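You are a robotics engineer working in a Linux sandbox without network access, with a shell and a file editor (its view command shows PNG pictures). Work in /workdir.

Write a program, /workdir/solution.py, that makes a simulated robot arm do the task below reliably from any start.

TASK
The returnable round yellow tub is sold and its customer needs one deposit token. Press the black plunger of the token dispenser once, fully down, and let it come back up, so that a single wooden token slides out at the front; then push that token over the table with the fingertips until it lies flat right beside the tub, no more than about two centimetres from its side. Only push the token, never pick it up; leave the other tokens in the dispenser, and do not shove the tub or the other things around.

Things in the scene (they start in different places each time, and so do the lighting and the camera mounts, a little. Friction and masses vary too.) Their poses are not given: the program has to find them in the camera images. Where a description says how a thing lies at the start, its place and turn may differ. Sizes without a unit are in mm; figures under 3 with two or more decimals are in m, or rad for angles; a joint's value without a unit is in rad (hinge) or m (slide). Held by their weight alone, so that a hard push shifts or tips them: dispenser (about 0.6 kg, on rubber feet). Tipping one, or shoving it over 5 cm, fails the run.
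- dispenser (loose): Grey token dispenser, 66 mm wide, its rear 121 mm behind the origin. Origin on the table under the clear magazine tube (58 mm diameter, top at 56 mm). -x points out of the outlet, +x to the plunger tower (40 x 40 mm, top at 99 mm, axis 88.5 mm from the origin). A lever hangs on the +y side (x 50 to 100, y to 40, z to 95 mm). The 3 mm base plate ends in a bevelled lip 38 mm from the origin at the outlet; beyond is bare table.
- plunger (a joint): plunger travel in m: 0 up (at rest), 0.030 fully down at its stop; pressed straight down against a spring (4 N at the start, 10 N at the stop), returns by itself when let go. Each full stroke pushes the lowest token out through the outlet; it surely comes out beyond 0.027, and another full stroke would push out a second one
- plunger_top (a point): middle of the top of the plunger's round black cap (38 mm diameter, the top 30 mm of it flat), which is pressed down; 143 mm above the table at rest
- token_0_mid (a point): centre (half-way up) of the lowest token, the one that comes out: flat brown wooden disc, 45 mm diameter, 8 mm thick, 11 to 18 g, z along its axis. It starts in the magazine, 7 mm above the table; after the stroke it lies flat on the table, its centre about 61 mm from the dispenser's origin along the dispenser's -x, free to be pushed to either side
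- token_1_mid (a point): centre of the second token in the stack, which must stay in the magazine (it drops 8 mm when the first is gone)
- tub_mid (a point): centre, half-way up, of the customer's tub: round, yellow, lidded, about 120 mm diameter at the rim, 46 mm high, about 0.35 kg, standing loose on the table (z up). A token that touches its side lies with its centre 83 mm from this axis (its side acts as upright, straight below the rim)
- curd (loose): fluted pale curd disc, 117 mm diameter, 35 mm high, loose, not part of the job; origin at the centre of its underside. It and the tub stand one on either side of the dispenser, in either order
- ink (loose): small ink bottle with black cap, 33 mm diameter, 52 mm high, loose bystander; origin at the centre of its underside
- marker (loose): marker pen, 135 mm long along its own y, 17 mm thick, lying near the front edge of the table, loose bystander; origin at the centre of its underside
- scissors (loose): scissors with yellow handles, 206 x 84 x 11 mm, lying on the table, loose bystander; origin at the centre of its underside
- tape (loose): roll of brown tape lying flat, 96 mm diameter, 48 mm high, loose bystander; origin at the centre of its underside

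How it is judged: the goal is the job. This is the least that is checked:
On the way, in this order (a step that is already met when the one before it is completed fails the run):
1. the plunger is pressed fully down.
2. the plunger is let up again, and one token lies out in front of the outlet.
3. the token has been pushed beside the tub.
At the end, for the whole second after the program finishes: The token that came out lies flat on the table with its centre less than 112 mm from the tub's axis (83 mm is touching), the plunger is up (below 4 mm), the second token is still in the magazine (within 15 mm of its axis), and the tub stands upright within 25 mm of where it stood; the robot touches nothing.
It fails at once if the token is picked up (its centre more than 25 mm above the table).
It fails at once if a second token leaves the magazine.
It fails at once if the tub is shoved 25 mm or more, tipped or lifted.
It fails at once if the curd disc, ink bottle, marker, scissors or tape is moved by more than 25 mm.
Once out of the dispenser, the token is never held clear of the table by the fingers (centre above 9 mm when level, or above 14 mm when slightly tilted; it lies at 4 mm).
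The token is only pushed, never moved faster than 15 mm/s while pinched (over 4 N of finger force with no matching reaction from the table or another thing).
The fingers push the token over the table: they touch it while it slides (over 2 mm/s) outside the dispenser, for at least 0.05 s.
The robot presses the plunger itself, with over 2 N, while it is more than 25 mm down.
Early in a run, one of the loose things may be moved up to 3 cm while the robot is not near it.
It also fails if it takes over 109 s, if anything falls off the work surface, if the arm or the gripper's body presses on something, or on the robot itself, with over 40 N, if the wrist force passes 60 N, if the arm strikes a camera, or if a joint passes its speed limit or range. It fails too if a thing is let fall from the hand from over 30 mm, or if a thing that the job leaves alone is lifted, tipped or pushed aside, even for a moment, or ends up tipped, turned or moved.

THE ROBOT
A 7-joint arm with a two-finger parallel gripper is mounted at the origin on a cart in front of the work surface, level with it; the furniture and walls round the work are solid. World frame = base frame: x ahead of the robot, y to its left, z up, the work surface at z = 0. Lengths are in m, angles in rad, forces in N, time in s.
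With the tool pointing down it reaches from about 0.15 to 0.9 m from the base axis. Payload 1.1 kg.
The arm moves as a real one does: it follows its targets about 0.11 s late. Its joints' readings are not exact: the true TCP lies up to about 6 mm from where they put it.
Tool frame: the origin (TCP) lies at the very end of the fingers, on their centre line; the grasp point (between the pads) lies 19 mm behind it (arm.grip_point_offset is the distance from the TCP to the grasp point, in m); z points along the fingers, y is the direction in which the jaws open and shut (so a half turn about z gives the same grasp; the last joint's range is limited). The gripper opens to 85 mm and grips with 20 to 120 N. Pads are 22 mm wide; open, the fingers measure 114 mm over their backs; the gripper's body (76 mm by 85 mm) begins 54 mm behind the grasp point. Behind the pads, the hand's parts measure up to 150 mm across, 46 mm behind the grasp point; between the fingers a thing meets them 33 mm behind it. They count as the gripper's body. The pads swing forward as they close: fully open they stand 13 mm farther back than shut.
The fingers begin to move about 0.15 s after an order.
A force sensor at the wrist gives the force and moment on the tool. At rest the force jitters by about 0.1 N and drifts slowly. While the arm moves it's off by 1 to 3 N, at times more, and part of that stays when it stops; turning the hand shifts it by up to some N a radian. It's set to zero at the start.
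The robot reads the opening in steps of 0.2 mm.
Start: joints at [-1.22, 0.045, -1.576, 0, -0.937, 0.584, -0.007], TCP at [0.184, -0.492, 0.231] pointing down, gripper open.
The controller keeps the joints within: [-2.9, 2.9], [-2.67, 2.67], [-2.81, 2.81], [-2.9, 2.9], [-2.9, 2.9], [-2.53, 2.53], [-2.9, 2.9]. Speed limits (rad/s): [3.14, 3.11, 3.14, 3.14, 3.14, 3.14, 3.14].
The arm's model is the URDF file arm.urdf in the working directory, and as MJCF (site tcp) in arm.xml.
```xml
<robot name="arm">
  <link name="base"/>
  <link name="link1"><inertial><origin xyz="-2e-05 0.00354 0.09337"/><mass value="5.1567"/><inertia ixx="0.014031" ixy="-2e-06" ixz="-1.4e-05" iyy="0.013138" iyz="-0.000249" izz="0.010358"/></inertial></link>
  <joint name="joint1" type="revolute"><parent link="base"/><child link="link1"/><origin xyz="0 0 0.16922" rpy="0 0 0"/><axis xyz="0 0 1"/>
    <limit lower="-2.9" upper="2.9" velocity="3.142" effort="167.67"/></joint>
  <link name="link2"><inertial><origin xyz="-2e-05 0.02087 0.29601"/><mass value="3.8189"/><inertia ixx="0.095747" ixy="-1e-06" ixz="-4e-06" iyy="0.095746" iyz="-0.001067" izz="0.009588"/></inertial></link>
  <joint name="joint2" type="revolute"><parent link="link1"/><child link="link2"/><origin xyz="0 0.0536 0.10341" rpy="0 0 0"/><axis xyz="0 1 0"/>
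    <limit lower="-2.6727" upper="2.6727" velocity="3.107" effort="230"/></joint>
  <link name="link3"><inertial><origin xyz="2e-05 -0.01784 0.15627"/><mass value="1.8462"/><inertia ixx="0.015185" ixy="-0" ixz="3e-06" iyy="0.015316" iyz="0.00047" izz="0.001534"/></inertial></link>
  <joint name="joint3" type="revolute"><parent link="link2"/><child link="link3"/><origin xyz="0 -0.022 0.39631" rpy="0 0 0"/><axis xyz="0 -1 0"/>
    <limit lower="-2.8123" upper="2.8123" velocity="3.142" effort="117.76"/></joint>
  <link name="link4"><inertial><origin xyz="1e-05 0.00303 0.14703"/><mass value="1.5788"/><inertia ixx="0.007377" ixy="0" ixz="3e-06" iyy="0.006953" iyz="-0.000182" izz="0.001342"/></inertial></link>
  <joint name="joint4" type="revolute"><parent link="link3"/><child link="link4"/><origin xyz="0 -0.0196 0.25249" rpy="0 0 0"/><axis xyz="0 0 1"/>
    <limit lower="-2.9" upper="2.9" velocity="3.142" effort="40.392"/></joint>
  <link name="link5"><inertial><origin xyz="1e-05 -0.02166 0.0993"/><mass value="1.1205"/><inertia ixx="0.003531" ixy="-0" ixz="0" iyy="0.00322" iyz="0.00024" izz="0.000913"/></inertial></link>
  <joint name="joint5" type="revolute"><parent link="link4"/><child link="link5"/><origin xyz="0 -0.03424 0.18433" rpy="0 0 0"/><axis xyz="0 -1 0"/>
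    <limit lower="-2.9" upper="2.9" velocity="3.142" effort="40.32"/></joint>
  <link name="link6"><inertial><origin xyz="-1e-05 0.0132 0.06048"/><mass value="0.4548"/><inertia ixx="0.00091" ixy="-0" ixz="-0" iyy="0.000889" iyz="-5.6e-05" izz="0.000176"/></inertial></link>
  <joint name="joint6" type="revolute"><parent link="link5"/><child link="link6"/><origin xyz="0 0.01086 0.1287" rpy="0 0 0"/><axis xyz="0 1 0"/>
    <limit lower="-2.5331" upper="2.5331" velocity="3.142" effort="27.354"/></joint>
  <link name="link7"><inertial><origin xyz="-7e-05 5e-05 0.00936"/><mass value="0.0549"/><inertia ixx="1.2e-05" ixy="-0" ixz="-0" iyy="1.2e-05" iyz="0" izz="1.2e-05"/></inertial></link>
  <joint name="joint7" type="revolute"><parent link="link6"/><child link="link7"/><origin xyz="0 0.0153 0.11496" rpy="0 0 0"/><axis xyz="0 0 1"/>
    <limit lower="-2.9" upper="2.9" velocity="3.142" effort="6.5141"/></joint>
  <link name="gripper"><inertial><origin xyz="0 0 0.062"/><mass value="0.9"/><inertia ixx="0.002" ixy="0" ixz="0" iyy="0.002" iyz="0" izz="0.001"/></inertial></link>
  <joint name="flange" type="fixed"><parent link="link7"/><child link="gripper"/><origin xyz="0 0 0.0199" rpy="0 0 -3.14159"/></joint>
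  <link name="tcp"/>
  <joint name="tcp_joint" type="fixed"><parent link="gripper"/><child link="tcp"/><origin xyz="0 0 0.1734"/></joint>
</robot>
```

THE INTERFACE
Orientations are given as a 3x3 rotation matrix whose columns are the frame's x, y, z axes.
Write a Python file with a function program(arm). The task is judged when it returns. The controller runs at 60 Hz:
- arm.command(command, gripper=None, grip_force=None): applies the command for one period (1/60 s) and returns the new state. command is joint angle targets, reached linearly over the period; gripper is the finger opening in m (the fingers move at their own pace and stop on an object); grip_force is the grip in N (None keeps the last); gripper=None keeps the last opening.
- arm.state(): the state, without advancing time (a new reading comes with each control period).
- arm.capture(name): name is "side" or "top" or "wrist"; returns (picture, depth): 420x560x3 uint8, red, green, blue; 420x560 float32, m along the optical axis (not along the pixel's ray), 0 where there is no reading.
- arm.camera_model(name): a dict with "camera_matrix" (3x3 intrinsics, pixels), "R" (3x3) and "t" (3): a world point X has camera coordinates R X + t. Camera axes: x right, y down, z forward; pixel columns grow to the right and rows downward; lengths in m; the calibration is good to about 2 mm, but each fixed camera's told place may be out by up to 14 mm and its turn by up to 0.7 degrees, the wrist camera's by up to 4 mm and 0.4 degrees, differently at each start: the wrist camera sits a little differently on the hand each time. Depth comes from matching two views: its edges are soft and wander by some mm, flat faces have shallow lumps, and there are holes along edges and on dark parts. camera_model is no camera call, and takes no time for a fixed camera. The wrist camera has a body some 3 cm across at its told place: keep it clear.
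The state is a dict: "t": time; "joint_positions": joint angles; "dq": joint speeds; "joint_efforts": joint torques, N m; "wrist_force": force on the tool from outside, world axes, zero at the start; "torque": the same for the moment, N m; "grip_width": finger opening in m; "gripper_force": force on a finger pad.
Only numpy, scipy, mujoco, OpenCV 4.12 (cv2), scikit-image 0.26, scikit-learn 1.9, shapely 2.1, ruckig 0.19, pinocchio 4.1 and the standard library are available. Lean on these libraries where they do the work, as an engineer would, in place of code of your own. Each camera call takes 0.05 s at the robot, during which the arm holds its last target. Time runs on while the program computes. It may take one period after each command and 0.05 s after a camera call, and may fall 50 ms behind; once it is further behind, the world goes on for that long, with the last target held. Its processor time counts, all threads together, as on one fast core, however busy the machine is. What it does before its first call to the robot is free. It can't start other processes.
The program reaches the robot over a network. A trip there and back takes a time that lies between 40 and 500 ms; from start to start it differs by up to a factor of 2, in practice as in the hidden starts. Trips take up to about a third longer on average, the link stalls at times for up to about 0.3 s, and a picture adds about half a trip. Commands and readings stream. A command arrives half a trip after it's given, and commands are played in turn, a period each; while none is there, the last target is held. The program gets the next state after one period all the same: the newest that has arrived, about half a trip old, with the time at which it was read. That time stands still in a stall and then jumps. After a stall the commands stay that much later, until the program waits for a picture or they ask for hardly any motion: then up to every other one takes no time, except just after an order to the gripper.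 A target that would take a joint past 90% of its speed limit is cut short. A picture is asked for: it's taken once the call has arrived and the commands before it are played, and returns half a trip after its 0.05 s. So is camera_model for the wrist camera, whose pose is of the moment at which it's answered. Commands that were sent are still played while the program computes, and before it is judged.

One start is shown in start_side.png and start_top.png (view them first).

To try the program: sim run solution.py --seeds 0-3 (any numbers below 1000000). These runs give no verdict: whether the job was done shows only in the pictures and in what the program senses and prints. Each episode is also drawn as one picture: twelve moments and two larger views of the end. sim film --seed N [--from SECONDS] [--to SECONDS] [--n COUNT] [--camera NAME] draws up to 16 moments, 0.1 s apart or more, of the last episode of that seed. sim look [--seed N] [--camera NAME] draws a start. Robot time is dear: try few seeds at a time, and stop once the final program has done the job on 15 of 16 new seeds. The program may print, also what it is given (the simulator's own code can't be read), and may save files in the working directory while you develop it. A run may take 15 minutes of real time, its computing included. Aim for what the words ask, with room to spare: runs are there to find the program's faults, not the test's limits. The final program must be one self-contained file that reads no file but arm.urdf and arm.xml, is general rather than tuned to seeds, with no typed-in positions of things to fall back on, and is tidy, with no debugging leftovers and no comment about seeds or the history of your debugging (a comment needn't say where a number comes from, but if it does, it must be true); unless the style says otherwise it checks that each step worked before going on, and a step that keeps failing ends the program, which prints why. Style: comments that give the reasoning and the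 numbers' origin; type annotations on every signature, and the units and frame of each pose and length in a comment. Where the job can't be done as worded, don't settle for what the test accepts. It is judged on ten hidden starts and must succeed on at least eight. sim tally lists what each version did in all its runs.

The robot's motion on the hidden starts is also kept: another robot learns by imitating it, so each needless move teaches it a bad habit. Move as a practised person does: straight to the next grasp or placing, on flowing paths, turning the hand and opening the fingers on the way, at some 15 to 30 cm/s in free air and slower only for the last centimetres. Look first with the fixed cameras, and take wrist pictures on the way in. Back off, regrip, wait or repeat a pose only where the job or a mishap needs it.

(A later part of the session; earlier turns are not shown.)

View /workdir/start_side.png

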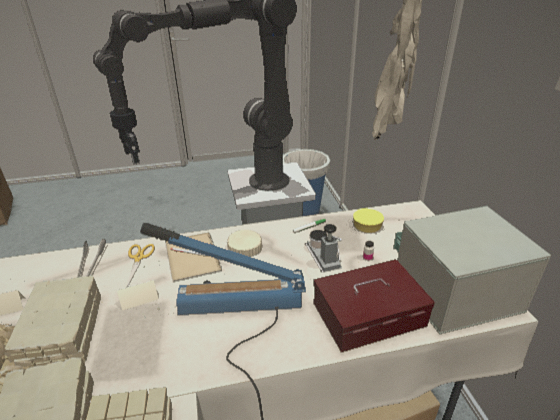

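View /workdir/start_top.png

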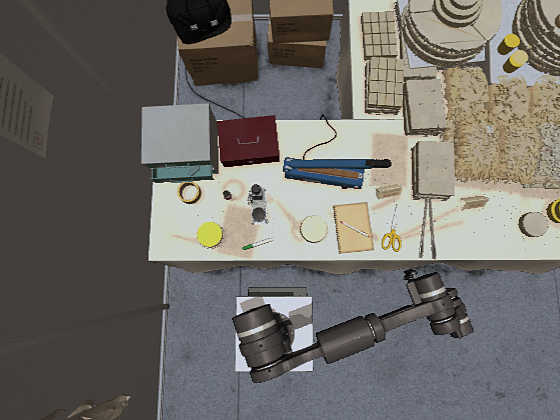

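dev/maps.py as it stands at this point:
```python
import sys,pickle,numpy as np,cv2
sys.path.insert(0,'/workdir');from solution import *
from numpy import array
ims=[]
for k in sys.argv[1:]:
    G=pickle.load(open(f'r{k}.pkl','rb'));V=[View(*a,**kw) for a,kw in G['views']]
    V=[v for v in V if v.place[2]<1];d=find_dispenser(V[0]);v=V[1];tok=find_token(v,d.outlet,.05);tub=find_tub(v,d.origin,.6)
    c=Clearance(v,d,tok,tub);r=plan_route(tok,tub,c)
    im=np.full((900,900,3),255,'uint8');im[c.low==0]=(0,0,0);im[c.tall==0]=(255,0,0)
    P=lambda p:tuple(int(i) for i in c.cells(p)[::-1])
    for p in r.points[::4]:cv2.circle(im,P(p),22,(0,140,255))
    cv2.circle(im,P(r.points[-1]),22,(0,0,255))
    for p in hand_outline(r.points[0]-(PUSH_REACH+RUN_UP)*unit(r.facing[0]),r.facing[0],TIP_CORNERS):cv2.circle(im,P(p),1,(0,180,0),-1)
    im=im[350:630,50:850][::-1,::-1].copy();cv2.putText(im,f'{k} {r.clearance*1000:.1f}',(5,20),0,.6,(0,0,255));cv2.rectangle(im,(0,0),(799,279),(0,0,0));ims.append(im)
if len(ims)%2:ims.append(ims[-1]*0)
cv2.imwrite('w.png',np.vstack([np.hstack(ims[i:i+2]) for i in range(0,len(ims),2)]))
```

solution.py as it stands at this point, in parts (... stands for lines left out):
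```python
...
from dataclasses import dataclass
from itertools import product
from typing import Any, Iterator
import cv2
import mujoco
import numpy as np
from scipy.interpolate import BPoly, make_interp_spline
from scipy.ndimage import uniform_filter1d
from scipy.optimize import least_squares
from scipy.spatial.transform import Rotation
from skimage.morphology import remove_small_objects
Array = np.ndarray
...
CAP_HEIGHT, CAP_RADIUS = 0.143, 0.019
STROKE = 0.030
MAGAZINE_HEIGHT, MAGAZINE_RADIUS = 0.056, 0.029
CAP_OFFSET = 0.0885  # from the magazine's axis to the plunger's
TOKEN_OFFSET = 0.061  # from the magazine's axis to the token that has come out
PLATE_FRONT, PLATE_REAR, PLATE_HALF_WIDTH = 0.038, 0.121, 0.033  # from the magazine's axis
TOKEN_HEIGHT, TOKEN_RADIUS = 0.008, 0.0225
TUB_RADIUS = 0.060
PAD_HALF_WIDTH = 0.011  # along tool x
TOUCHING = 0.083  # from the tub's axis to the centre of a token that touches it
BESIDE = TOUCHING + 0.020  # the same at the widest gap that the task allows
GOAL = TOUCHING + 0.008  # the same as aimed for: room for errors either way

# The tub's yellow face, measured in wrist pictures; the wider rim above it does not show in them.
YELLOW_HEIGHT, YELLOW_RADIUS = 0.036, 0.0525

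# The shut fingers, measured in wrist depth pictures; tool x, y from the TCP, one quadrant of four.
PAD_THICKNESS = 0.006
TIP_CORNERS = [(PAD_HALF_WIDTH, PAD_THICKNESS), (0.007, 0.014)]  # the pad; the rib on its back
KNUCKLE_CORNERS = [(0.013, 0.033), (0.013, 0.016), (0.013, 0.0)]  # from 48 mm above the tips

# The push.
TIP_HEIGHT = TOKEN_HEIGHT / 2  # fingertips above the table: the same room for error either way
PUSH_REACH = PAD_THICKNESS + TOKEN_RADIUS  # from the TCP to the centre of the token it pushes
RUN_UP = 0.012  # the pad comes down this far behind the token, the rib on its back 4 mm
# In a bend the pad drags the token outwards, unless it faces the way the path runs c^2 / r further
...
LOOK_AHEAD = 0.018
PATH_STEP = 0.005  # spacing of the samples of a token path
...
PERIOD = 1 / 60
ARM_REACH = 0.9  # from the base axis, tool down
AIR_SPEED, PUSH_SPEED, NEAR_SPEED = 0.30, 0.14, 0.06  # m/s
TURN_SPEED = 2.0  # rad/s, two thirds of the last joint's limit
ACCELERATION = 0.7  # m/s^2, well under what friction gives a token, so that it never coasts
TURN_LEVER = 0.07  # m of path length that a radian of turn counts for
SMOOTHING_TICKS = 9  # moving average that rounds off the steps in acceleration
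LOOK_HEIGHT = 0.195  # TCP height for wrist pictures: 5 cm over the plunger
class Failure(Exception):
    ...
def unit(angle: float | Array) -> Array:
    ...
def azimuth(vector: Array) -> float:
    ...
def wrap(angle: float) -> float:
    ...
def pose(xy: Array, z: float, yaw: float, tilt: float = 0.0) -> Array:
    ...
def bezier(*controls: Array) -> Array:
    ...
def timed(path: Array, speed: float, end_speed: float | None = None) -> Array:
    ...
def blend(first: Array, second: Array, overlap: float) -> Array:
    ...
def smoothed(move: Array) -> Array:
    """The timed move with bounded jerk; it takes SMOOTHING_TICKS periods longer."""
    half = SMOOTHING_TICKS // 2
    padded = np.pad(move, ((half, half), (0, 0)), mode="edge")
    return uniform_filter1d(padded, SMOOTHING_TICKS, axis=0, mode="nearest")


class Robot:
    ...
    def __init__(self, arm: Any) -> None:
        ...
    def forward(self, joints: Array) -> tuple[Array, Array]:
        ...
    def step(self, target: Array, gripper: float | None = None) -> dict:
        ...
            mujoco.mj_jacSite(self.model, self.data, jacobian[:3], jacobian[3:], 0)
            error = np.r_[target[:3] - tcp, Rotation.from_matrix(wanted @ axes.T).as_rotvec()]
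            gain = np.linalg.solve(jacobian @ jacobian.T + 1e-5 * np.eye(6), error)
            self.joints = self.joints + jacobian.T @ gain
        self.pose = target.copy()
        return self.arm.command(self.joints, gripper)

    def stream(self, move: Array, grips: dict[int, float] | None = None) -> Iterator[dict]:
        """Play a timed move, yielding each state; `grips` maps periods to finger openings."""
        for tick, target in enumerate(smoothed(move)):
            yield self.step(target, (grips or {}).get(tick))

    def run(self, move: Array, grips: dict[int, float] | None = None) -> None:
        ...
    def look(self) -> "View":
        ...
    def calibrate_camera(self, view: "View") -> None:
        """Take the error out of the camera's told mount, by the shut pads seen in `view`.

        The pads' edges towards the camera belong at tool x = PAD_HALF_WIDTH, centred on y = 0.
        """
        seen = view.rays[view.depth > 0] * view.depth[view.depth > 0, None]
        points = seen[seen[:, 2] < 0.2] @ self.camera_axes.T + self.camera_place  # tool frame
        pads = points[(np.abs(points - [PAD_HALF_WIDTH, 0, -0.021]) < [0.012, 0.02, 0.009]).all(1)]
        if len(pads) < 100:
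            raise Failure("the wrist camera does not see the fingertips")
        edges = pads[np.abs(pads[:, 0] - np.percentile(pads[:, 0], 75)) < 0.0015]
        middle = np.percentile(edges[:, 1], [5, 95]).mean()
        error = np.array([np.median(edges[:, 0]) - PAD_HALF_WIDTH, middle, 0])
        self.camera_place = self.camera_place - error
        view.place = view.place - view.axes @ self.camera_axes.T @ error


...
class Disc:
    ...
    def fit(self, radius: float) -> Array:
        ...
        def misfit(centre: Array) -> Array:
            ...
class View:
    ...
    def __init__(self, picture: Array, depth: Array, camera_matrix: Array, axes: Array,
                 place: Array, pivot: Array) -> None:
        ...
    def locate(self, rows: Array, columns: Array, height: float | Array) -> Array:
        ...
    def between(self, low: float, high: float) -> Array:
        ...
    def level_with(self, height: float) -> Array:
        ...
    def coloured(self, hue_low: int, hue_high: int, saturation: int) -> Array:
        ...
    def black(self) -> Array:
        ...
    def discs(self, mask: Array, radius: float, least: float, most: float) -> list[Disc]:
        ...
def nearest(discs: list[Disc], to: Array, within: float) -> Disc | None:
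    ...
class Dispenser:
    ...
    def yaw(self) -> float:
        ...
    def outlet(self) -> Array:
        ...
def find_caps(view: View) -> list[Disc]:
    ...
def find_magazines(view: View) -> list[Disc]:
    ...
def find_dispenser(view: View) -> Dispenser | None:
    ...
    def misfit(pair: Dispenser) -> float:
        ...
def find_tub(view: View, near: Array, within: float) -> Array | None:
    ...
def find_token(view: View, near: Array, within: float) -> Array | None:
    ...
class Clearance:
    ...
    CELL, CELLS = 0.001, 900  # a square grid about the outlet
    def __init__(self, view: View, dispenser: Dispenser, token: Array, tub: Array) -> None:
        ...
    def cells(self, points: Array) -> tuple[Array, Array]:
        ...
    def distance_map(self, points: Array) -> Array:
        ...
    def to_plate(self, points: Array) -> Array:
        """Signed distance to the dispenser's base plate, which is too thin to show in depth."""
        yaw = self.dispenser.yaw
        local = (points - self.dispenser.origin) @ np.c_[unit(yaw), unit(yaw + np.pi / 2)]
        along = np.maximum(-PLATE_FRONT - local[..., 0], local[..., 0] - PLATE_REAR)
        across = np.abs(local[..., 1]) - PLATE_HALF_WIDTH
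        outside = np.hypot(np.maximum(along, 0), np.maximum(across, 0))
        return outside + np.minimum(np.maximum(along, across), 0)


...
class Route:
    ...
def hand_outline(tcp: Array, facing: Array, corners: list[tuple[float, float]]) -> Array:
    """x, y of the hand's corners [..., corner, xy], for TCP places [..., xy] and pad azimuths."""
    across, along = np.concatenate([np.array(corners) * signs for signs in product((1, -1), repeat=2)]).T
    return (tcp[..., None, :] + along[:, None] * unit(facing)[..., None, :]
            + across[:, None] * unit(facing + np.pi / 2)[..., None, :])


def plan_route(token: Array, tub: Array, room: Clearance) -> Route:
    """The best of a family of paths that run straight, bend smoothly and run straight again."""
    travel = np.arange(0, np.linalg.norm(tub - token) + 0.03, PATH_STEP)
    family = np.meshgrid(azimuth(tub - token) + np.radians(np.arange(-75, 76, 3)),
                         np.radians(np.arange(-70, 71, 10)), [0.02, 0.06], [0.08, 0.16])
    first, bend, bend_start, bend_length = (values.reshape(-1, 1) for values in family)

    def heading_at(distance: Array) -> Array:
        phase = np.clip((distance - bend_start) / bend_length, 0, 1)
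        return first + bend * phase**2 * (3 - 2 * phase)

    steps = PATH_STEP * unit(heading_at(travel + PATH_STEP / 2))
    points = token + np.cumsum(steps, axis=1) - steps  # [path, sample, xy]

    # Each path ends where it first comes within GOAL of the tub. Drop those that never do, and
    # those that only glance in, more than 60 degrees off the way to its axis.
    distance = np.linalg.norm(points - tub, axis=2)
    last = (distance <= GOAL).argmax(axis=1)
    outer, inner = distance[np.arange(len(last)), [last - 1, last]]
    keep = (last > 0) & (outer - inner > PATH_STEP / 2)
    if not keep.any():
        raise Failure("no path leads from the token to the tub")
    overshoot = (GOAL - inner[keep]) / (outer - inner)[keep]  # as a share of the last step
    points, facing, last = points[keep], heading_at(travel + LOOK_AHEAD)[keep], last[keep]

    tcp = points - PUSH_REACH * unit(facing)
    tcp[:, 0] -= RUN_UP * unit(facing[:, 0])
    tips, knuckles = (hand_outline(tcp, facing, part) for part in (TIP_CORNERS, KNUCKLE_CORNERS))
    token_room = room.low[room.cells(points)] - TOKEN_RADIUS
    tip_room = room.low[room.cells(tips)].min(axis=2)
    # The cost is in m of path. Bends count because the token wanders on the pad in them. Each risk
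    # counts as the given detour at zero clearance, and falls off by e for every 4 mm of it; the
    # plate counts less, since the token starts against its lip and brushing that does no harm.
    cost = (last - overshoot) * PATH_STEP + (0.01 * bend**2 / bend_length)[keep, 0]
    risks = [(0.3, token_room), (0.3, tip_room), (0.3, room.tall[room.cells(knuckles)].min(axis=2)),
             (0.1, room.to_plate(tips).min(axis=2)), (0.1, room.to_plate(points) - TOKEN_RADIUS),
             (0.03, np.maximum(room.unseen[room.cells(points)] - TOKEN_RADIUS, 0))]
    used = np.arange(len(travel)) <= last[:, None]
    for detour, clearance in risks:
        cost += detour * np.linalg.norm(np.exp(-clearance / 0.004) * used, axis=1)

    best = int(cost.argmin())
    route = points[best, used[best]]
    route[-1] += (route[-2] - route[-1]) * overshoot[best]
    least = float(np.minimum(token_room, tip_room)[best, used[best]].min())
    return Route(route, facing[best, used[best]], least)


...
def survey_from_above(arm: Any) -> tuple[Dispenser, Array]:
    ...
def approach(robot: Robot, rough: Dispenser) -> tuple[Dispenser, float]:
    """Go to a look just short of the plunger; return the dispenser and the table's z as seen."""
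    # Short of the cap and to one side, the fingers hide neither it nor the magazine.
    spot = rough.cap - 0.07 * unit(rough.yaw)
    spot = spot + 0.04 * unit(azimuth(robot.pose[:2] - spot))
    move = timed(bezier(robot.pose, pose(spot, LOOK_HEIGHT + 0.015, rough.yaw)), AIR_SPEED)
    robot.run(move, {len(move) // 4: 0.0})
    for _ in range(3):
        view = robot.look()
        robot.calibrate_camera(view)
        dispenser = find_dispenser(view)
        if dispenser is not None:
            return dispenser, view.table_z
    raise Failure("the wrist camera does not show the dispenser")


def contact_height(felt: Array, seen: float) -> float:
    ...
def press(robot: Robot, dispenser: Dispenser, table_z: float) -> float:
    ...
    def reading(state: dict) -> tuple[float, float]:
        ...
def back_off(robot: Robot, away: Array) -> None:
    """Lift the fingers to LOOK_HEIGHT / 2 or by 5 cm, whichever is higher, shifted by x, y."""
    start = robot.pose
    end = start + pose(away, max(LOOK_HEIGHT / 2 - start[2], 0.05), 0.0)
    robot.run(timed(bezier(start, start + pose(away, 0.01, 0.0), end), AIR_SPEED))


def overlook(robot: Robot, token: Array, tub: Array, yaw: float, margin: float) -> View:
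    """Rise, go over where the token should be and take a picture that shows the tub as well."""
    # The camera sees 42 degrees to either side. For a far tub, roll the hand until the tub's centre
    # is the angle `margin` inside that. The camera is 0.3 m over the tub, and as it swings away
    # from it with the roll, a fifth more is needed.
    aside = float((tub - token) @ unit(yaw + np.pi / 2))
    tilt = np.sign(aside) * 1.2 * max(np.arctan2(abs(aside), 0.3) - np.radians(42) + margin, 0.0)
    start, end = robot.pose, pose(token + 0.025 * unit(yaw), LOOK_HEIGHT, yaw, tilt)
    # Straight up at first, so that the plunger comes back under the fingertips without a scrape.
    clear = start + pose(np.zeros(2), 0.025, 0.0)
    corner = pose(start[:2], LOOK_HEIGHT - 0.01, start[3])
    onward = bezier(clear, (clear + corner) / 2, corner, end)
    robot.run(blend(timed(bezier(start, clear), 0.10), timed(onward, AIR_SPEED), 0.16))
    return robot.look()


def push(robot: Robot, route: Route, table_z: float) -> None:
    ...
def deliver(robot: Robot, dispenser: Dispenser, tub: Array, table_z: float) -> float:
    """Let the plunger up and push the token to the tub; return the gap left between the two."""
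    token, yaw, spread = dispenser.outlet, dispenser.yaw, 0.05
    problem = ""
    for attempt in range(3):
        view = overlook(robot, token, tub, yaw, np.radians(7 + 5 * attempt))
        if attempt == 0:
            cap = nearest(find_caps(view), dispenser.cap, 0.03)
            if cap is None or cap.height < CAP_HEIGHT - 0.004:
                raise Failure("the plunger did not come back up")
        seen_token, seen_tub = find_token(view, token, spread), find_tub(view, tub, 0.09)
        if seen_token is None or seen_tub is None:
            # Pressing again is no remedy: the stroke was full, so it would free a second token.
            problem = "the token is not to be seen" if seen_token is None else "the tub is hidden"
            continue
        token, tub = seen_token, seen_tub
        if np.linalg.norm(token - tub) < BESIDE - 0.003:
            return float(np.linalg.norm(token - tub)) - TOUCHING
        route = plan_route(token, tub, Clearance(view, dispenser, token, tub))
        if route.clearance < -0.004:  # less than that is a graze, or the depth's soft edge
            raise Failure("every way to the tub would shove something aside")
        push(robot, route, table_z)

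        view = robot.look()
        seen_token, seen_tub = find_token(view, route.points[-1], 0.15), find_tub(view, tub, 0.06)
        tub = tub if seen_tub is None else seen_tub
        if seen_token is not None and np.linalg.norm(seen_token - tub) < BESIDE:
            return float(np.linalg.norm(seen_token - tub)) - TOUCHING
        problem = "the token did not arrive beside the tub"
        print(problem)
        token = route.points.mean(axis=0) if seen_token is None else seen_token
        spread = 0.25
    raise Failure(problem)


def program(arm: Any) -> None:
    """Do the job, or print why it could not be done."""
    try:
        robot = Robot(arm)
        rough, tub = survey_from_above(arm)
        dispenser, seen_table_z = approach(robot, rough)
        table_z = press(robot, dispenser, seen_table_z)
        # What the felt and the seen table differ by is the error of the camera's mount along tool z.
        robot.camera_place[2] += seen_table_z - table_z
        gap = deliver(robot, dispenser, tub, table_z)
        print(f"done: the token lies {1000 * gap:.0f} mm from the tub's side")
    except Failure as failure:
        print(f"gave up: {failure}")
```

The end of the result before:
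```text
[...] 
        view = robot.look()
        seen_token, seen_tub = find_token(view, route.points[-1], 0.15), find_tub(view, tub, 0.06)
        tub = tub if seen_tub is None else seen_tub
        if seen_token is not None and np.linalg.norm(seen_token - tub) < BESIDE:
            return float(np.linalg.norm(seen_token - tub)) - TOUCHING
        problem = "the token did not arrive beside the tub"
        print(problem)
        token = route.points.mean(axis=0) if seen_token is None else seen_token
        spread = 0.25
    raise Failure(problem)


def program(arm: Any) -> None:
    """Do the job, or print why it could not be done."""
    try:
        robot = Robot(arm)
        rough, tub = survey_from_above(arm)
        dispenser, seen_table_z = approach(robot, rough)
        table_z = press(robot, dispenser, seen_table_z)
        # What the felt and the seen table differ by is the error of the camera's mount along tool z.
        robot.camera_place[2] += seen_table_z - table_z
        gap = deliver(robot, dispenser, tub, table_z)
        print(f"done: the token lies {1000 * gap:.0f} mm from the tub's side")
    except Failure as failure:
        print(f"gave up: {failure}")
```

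```bash
cd /workdir/dev; sed -e 's/c=Clearance(v,d,tok,tub);r=plan_route(tok,tub,c)/c=Clearance(v,d,tok,tub);tub=tok+np.array([DX,-.17]);r=plan_route(tok,tub,c);print(k,r.clearance,c.to_plate(r.points).min()-.0225,np.degrees(r.facing[[0,-1]]))/' -e 's/^for k in sys.argv\[1:\]:/for k,DX in product(sys.argv[1:],(0,.08)):/' maps.py > maps2.py; python3 maps2.py 8495 85136 10700
```

View /workdir/dev/w.png

```text
8495 -0.0023186039179563522 -0.011675192142166462 [-75. -55.]
8495 -0.0033186040818691254 -0.010607812553587413 [-76.79887635 -46.79887635]
85136 0.00027209706604480743 -0.008532921926858698 [-84. -64.]
85136 -0.0007279030978679657 -0.007278191863950513 [-85.79887635 -65.79887635]
10700 0.0060596950352191925 -0.0015991350834031817 [-105.  -95.]
10700 0.005090698599815369 -0.0007623150320053285 [-106.79887635  -76.79887635]
```

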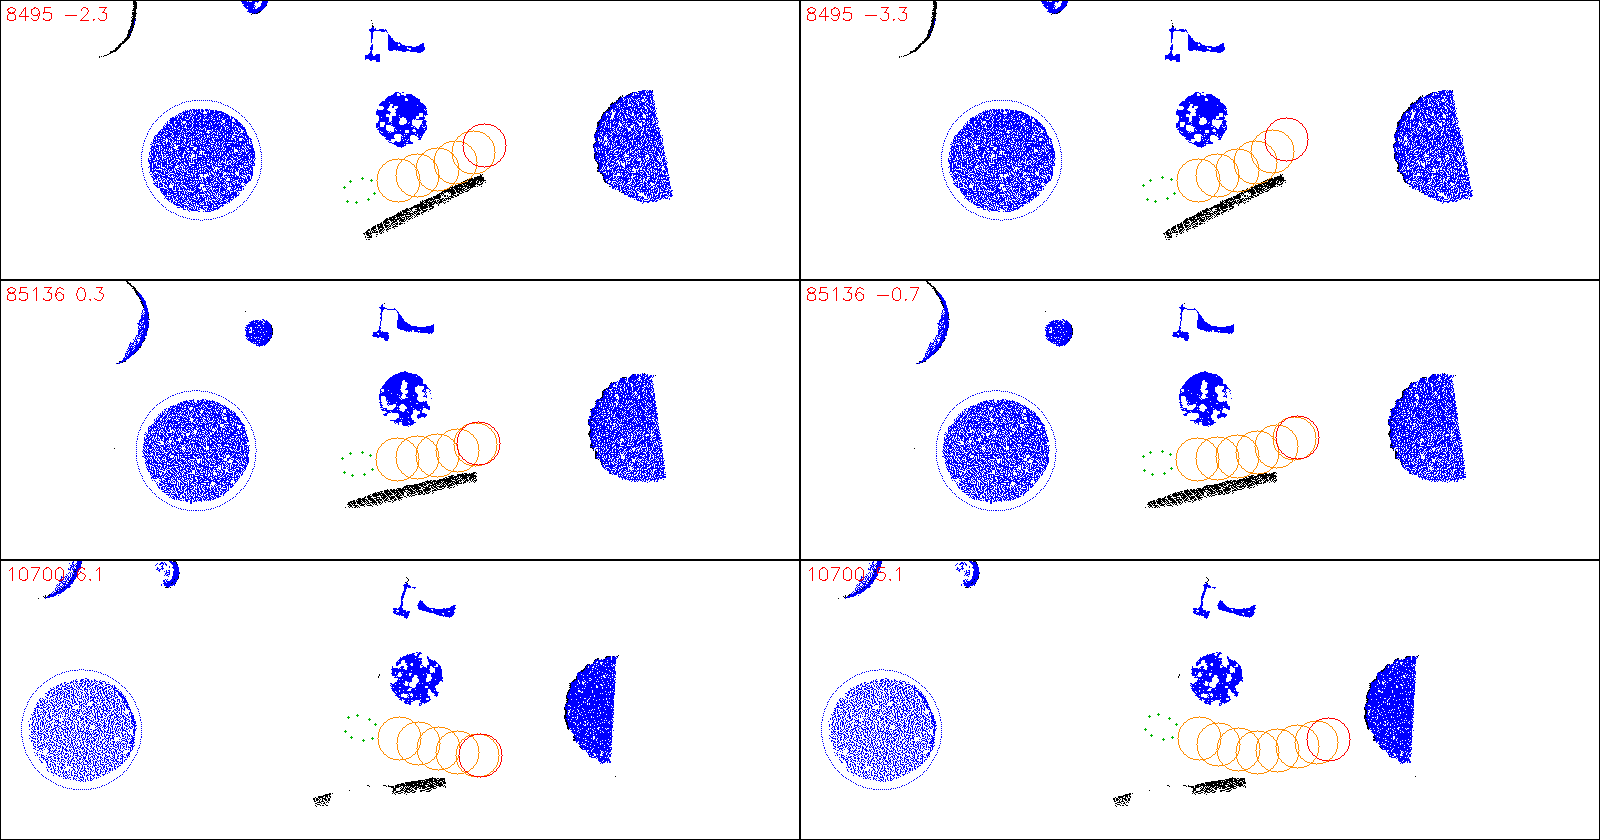

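```bash
cd /workdir; python3 - <<'E'
s=open('solution.py').read()
def R(a,b):
    global s
    assert s.count(a)==1,a
    s=s.replace(a,b)
def B(a,b,c):
    global s
    i=s.index(a);j=s.index(b,i);s=s[:i]+c+s[j:]
R('''    tip_room = room.low[room.cells(tips)].min(axis=2)
''','''    tip_room = room.low[room.cells(tips)].min(axis=2)
    plate_room = room.to_plate(points) - TOKEN_RADIUS
''')
R("(0.1, room.to_plate(points) - TOKEN_RADIUS),","(0.1, plate_room),")
R('''    least = float(np.minimum(token_room, tip_room)[best, used[best]].min())
''','''    # The token can ride some 7 mm up the lip; beyond that the dispenser's wall turns it aside.
    token_room += np.minimum(plate_room + 0.007, 0)
    least = float(np.minimum(token_room, tip_room)[best, used[best]].min())
''')
R('''    across, along = np.concatenate([np.array(corners) * signs for signs in product((1, -1), repeat=2)]).T
''','''    across, along = np.vstack([np.array(corners) * signs for signs in product((1, -1), (1, -1))]).T
''')
B("# The shut fingers, measured","KNUCKLE_CORNERS",'''# The shut fingers, as measured in wrist depth pictures and trial pushes: tool x, y from the TCP of
# the corners in one quadrant.
PAD_THICKNESS = 0.006
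TIP_CORNERS = [(PAD_HALF_WIDTH, PAD_THICKNESS), (0.007, 0.014)]  # the pad; the rib on its back
''')
R("too thin to show in depth","too thin to stand out in depth")
R("it takes SMOOTHING_TICKS periods longer","it takes about SMOOTHING_TICKS periods longer")
B("    def stream(","    def look(",'''    def stream(self, move: Array, shut_from: int = 0) -> Iterator[dict]:
        """Play a timed move, yielding each state; the fingers shut in period `shut_from`, if any."""
        for tick, target in enumerate(smoothed(move), start=1):
            yield self.step(target, 0.0 if tick == shut_from else None)

    def run(self, move: Array, shut_from: int = 0) -> None:
        """Play a timed move to its end."""
        for _ in self.stream(move, shut_from):
            pass

''')
s=s.replace("shut_from: int = 0","shut_at: int | None = None").replace("shut_from","shut_at").replace(", start=1):","):")
R("robot.run(move, {len(move) // 4: 0.0})","robot.run(move, shut_at=len(move) // 4)")
R('''        pads = points[(np.abs''','''        # A box round the middle of the pads, roomy enough for the mount's 4 mm of error.
        pads = points[(np.abs''')
R('''        edges = pads[''','''        # The ribs stand back from the pads' edges: keep the layer nearest to the camera.
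        edges = pads[''')
R('''            raise Failure("every way to the tub would shove something aside")''','''            raise Failure("the best way found to the tub would shove something aside")''')
R('''    """Let the plunger up and push the token to the tub; return the gap left between the two."""
    token, yaw, spread = dispenser.outlet, dispenser.yaw, 0.05
''','''    """Let the plunger up and push the token to the tub at x, y; return the gap left between them."""
    token, yaw = dispenser.outlet, dispenser.yaw
    spread = 0.05  # how far the token may lie from where it is expected
''')
R('''    # Straight up at first, so that the plunger comes back under the fingertips without a scrape.
''','''    # Stopping 25 mm short of the token keeps the plunger's cap in the picture. Rise straight up at
    # first, so that the plunger comes back under the fingertips without a scrape.
''')
R('''    """Lift the fingers to LOOK_HEIGHT / 2 or by 5 cm, whichever is higher, shifted by x, y."""''','''    """Lift the fingers to LOOK_HEIGHT / 2, but by 5 cm at least, and shift them by `away` (x, y)."""''')
R("        # What the felt and the seen table differ by is the error of the camera's mount along tool z.","        # Seen and felt table differ by how far the camera is out along tool z from the fingertips.")
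open('solution.py','w').write(s)
E
awk 'length>102{print FILENAME": "FNR": "length}' solution.py; sed -n 262,395p solution.py; (cd dev; python3 maps2.py 8495 85136); sim run solution.py --seeds 100-107 | grep -v drawn
```

```text

    def between(self, low: float, high: float) -> Array:
        """Mask of the pixels within a range of heights above the table."""
        return (self.height > low) & (self.height < high)

    def level_with(self, height: float) -> Array:
        """Mask of the pixels at that height, to within the depth's noise, which grows with range."""
        return np.abs(self.height - height) < 0.003 + 0.007 * self.depth

    def coloured(self, hue_low: int, hue_high: int, saturation: int) -> Array:
        """Mask of the pixels within a range of OpenCV hues (0..180), at least so saturated."""
        return cv2.inRange(self.hsv, (hue_low, saturation, 20), (hue_high, 255, 255)) > 0

    def black(self) -> Array:
        """Mask of the colourless pixels much darker than the table, whatever the lighting."""
        value = self.hsv[..., 2]
        chroma = value * (self.hsv[..., 1] / 255)
        return (value < 0.6 * np.median(value[self.level_with(0.0)])) & (chroma < 25)

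    def discs(self, mask: Array, radius: float, least: float, most: float) -> list[Disc]:
        """The blobs in `mask` that cover `least` to `most` of the area of such a disc."""
        kernel = np.ones((3, 3), np.uint8)
        solid = cv2.morphologyEx(mask.astype(np.uint8), cv2.MORPH_CLOSE, kernel)
        solid = cv2.morphologyEx(solid, cv2.MORPH_OPEN, kernel)
        found = []
        for contour in cv2.findContours(solid, cv2.RETR_EXTERNAL, cv2.CHAIN_APPROX_NONE)[0]:
            left, top, wide, high = cv2.boundingRect(contour)
            box = np.s_[top:top + high, left:left + wide]
            heights = self.height[box][mask[box] & (self.depth[box] > 0)]
            if len(heights) < 5:
                continue
            height = float(np.median(heights))
            # The hull closes the notches that holes in the depth leave in the outline.
            columns, rows = contour[:, 0].T
            outline = self.locate(rows, columns, height)
            hull = cv2.moments(cv2.convexHull(outline.astype(np.float32)))
            share = hull["m00"] / (np.pi * radius**2)
            if not least < share < most or np.ptp(outline, axis=0).max() > 3 * radius:
                continue
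            uncut = (rows % (mask.shape[0] - 1) > 0) & (columns % (mask.shape[1] - 1) > 0)
            centre = np.array([hull["m10"], hull["m01"]]) / hull["m00"]
            found.append(Disc(outline[uncut], centre, height))
        return found


def nearest(discs: list[Disc], to: Array, within: float) -> Disc | None:
    """The disc nearest to the point x, y, if there is one within the given distance."""
    near = [disc for disc in discs if np.linalg.norm(disc.centre - to) < within]
    return min(near, key=lambda disc: np.linalg.norm(disc.centre - to), default=None)


@dataclass
class Dispenser:
    """Where the dispenser stands."""

    cap: Array  # x, y of the plunger's axis
    origin: Array  # x, y of the magazine's axis

    @property
    def yaw(self) -> float:
        """Azimuth of its x axis, from the outlet to the plunger."""
        return azimuth(self.cap - self.origin)

    @property
    def outlet(self) -> Array:
        """x, y at which a token comes to lie."""
        return self.origin - TOKEN_OFFSET * unit(self.yaw)


def find_caps(view: View) -> list[Disc]:
    """Black discs as large and as high as the plunger's cap at rest."""
    # The depth has holes on black. Taking in what rises above the cap's height makes a slice
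    # through something taller too large to pass for a cap.
    high = view.level_with(CAP_HEIGHT) | view.between(CAP_HEIGHT, CAP_HEIGHT + 0.03)
    discs = view.discs(view.black() & (high | (view.depth == 0)), CAP_RADIUS, 0.3, 2.0)
    return [disc for disc in discs if abs(disc.height - CAP_HEIGHT) < 0.012]


def find_magazines(view: View) -> list[Disc]:
    """Black discs as large and as high as the magazine's lid."""
    return view.discs(view.black() & view.level_with(MAGAZINE_HEIGHT), MAGAZINE_RADIUS, 0.4, 1.4)


def find_dispenser(view: View) -> Dispenser | None:
    """The cap and the magazine that stand CAP_OFFSET apart, within the arm's reach."""
    pairs = [Dispenser(cap.centre, magazine.centre)
             for cap, magazine in product(find_caps(view), find_magazines(view))
             if np.linalg.norm(cap.centre) < ARM_REACH]

    def misfit(pair: Dispenser) -> float:
        return abs(float(np.linalg.norm(pair.cap - pair.origin)) - CAP_OFFSET)

    return min((pair for pair in pairs if misfit(pair) < 0.015), key=misfit, default=None)


def find_tub(view: View, near: Array, within: float) -> Array | None:
    """x, y of the yellow face nearest to `near`; a fifth of it in the picture is enough."""
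    face = view.coloured(22, 40, 110) & view.level_with(YELLOW_HEIGHT)
    tub = nearest(view.discs(face, YELLOW_RADIUS, 0.2, 1.4), near, within)
    return None if tub is None else tub.fit(YELLOW_RADIUS)


def find_token(view: View, near: Array, within: float) -> Array | None:
    """x, y of a brown disc lying flat on the table near `near`."""
    wood = view.coloured(4, 22, 80) & ~(view.height > 2 * TOKEN_HEIGHT)
    discs = view.discs(wood, TOKEN_RADIUS, 0.5, 1.35)
    token = nearest([disc for disc in discs if abs(disc.height - TOKEN_HEIGHT) < 0.004], near, within)
    return None if token is None else token.fit(TOKEN_RADIUS)


# -------------------------------------------------------------------------------------- planning


class Clearance:
    """Horizontal distances to what the token and the hand must not touch."""

    CELL, CELLS = 0.001, 900  # a square grid about the outlet

    def __init__(self, view: View, dispenser: Dispenser, token: Array, tub: Array) -> None:
        self.dispenser = dispenser
        self.corner = dispenser.outlet - self.CELL * self.CELLS / 2
        # Soft depth edges leave stray points in the air behind things: skip steep pixels.
        kernel = np.ones((3, 3), np.uint8)
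        steep = cv2.morphologyEx(np.nan_to_num(view.height), cv2.MORPH_GRADIENT, kernel) > 0.008
        raised = remove_small_objects(view.between(0.005, 0.12), max_size=60)  # less crumbs, noise
        rows, columns = np.nonzero(raised & ~steep)
        heights = view.height[rows, columns]
        points = view.locate(rows, columns, heights)
        other = (np.linalg.norm(points - token, axis=1) > TOKEN_RADIUS + 0.004) | (heights > 0.011)
        other &= (self.to_plate(points) > 0.002) & (np.linalg.norm(points - tub, axis=1) > TUB_RADIUS)
        beyond_edge = view.locate(*np.nonzero(view.between(-2.0, -0.03) & ~steep), 0.0)
        rim = tub + TUB_RADIUS * unit(np.linspace(0, 2 * np.pi, 200))
        # `low` is for the token and the fingertips, `tall` for the knuckles. Every path stops short
        # of the tub by design, so only the knuckles have to mind it.
8495 -0.006003096234053373 -0.011675192142166462 [-75. -55.]
8495 -0.005732615478336811 -0.010607812553587413 [-76.79887635 -46.79887635]
85136 -0.0006639253115281463 -0.008532921926858698 [-84. -64.]
85136 -0.0007279030978679657 -0.007278191863950513 [-85.79887635 -65.79887635]
seed 100: ran (13.19 s, 0.12 s of it while the program computed)
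  peaks (forces smoothed over 0.04 s; joint_speed as a share of its limit): {'wrist_N': 17.55, 'joint_speed': 0.22}
  printed:
    done: the token lies 8 mm from the tub's side
seed 101: ran (13.72 s, 0.16 s of it while the program computed)
  peaks (forces smoothed over 0.04 s; joint_speed as a share of its limit): {'wrist_N': 23.64, 'joint_speed': 0.25}
  printed:
    done: the token lies 9 mm from the tub's side
seed 102: ran (14.12 s, 0.15 s of it while the program computed)
  peaks (forces smoothed over 0.04 s; joint_speed as a share of its limit): {'wrist_N': 22.82, 'joint_speed': 0.24}
  printed:
    done: the token lies 7 mm from the tub's side
seed 103: ran (13.52 s, 0.14 s of it while the program computed)
  peaks (forces smoothed over 0.04 s; joint_speed as a share of its limit): {'wrist_N': 23.37, 'joint_speed': 0.24}
  printed:
    done: the token lies 6 mm from the tub's side
seed 104: ran (14.07 s, 0.12 s of it while the program computed)
  peaks (forces smoothed over 0.04 s; joint_speed as a share of its limit): {'wrist_N': 22.05, 'joint_speed': 0.4}
  printed:
    done: the token lies 9 mm from the tub's side
seed 105: ran (14.7 s, 0.15 s of it while the program computed)
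  peaks (forces smoothed over 0.04 s; joint_speed as a share of its limit): {'wrist_N': 22.17, 'joint_speed': 0.26}
  printed:
    done: the token lies 8 mm from the tub's side
seed 106: ran (13.54 s, 0.17 s of it while the program computed)
  peaks (forces smoothed over 0.04 s; joint_speed as a share of its limit): {'wrist_N': 17.75, 'joint_speed': 0.22}
  printed:
    done: the token lies 8 mm from the tub's side
seed 107: ran (13.12 s, 0.16 s of it while the program computed)
  peaks (forces smoothed over 0.04 s; joint_speed as a share of its limit): {'wrist_N': 20.11, 'joint_speed': 0.22}
  printed:
    done: the token lies 6 mm from the tub's side
8 run
```

```bash
cd /workdir; sim run solution.py --seeds 108-115 | grep -v drawn; sim tally; python3 - <<'E'
import cv2,glob,numpy as np
ims=[]
for s in range(100,116):
    im=cv2.imread(sorted(glob.glob(f'pics/film_*_{s}.png'))[-1]);b=im[675:]
    a=np.hstack([cv2.resize(b[:,:600],(240,180)),cv2.resize(b[160:295,750:970],(293,180))]);cv2.putText(a,str(s),(3,15),0,.5,(0,0,255));ims.append(a)
ims+= [ims[0]*0]*2
cv2.imwrite('dev/o.png',np.vstack([np.hstack(ims[i:i+3]) for i in range(0,18,3)]))
E
```

View /workdir/dev/o.png

```text
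seed 108: ran (14.67 s, 0.15 s of it while the program computed)
  peaks (forces smoothed over 0.04 s; joint_speed as a share of its limit): {'wrist_N': 20.79, 'joint_speed': 0.28}
  printed:
    done: the token lies 7 mm from the tub's side
seed 109: ran (13.61 s, 0.14 s of it while the program computed)
  peaks (forces smoothed over 0.04 s; joint_speed as a share of its limit): {'wrist_N': 23.67, 'joint_speed': 0.25}
  printed:
    done: the token lies 9 mm from the tub's side
seed 110: ran (14.16 s, 0.13 s of it while the program computed)
  peaks (forces smoothed over 0.04 s; joint_speed as a share of its limit): {'wrist_N': 20.86, 'joint_speed': 0.24}
  printed:
    done: the token lies 9 mm from the tub's side
seed 111: ran (14.74 s, 0.13 s of it while the program computed)
  peaks (forces smoothed over 0.04 s; joint_speed as a share of its limit): {'wrist_N': 15.38, 'joint_speed': 0.22}
  printed:
    done: the token lies 11 mm from the tub's side
seed 112: ran (14.66 s, 0.14 s of it while the program computed)
  peaks (forces smoothed over 0.04 s; joint_speed as a share of its limit): {'wrist_N': 19.73, 'joint_speed': 0.23}
  printed:
    done: the token lies 5 mm from the tub's side
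seed 113: ran (14.12 s, 0.13 s of it while the program computed)
  peaks (forces smoothed over 0.04 s; joint_speed as a share of its limit): {'wrist_N': 22.37, 'joint_speed': 0.24}
  printed:
    done: the token lies 6 mm from the tub's side
seed 114: ran (13.29 s, 0.13 s of it while the program computed)
  peaks (forces smoothed over 0.04 s; joint_speed as a share of its limit): {'wrist_N': 20.15, 'joint_speed': 0.22}
  printed:
    done: the token lies 7 mm from the tub's side
seed 115: ran (13.82 s, 0.15 s of it while the program computed)
  peaks (forces smoothed over 0.04 s; joint_speed as a share of its limit): {'wrist_N': 19.87, 'joint_speed': 0.24}
  printed:
    done: the token lies 9 mm from the tub's side
8 run
version 1, dev/grab.py: 8 runs, on seeds 0-7; peak wrist force 0 N, highest fall 0 mm, largest shift of a thing to be left alone 0 mm
version 2, dev/explore.py: 1 runs, on seeds 6; peak wrist force 86 N, highest fall 1 mm, largest shift of a thing to be left alone 8 mm
version 3, dev/explore.py: 1 runs, on seeds 6; peak wrist force 46 N, highest fall 1 mm, largest shift of a thing to be left alone 8 mm
version 4, dev/devsol.py: 3 runs, on seeds 0,3,6; peak wrist force 25 N, highest fall 1 mm, largest shift of a thing to be left alone 8 mm
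version 5, dev/devsol.py: 6 runs, on seeds 1-2,4-7; peak wrist force 21 N, highest fall 1 mm, largest shift of a thing to be left alone 9 mm
version 6, dev/devsol.py: 4 runs, on seeds 0-1,3,6; peak wrist force 20 N, highest fall 1 mm, largest shift of a thing to be left alone 8 mm
version 7, dev/devsol.py: 8 runs, on seeds 10-17; peak wrist force 25 N, highest fall 1 mm, largest shift of a thing to be left alone 8 mm
version 8, dev/devsol.py: 2 runs, on seeds 12,15; peak wrist force 20 N, highest fall 1 mm, largest shift of a thing to be left alone 8 mm
version 9, solution.py as it stands: 16 runs, on seeds 100-115; peak wrist force 24 N, highest fall 1 mm, largest shift of a thing to be left alone 8 mm
```

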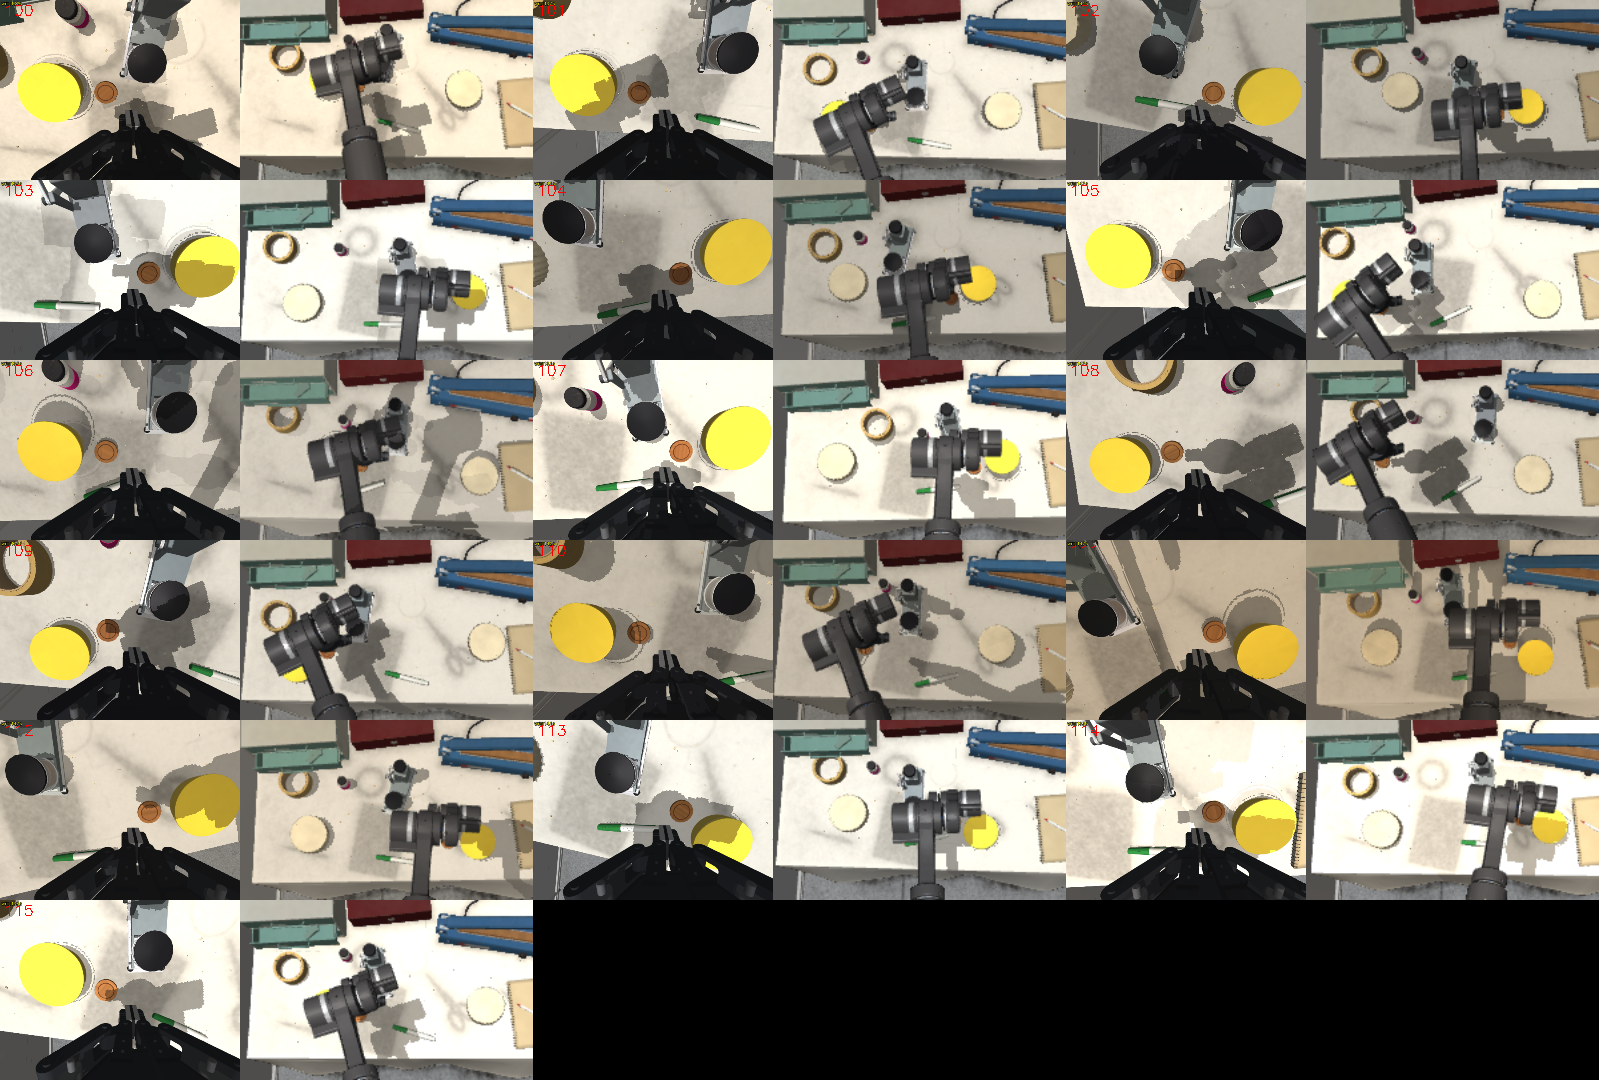

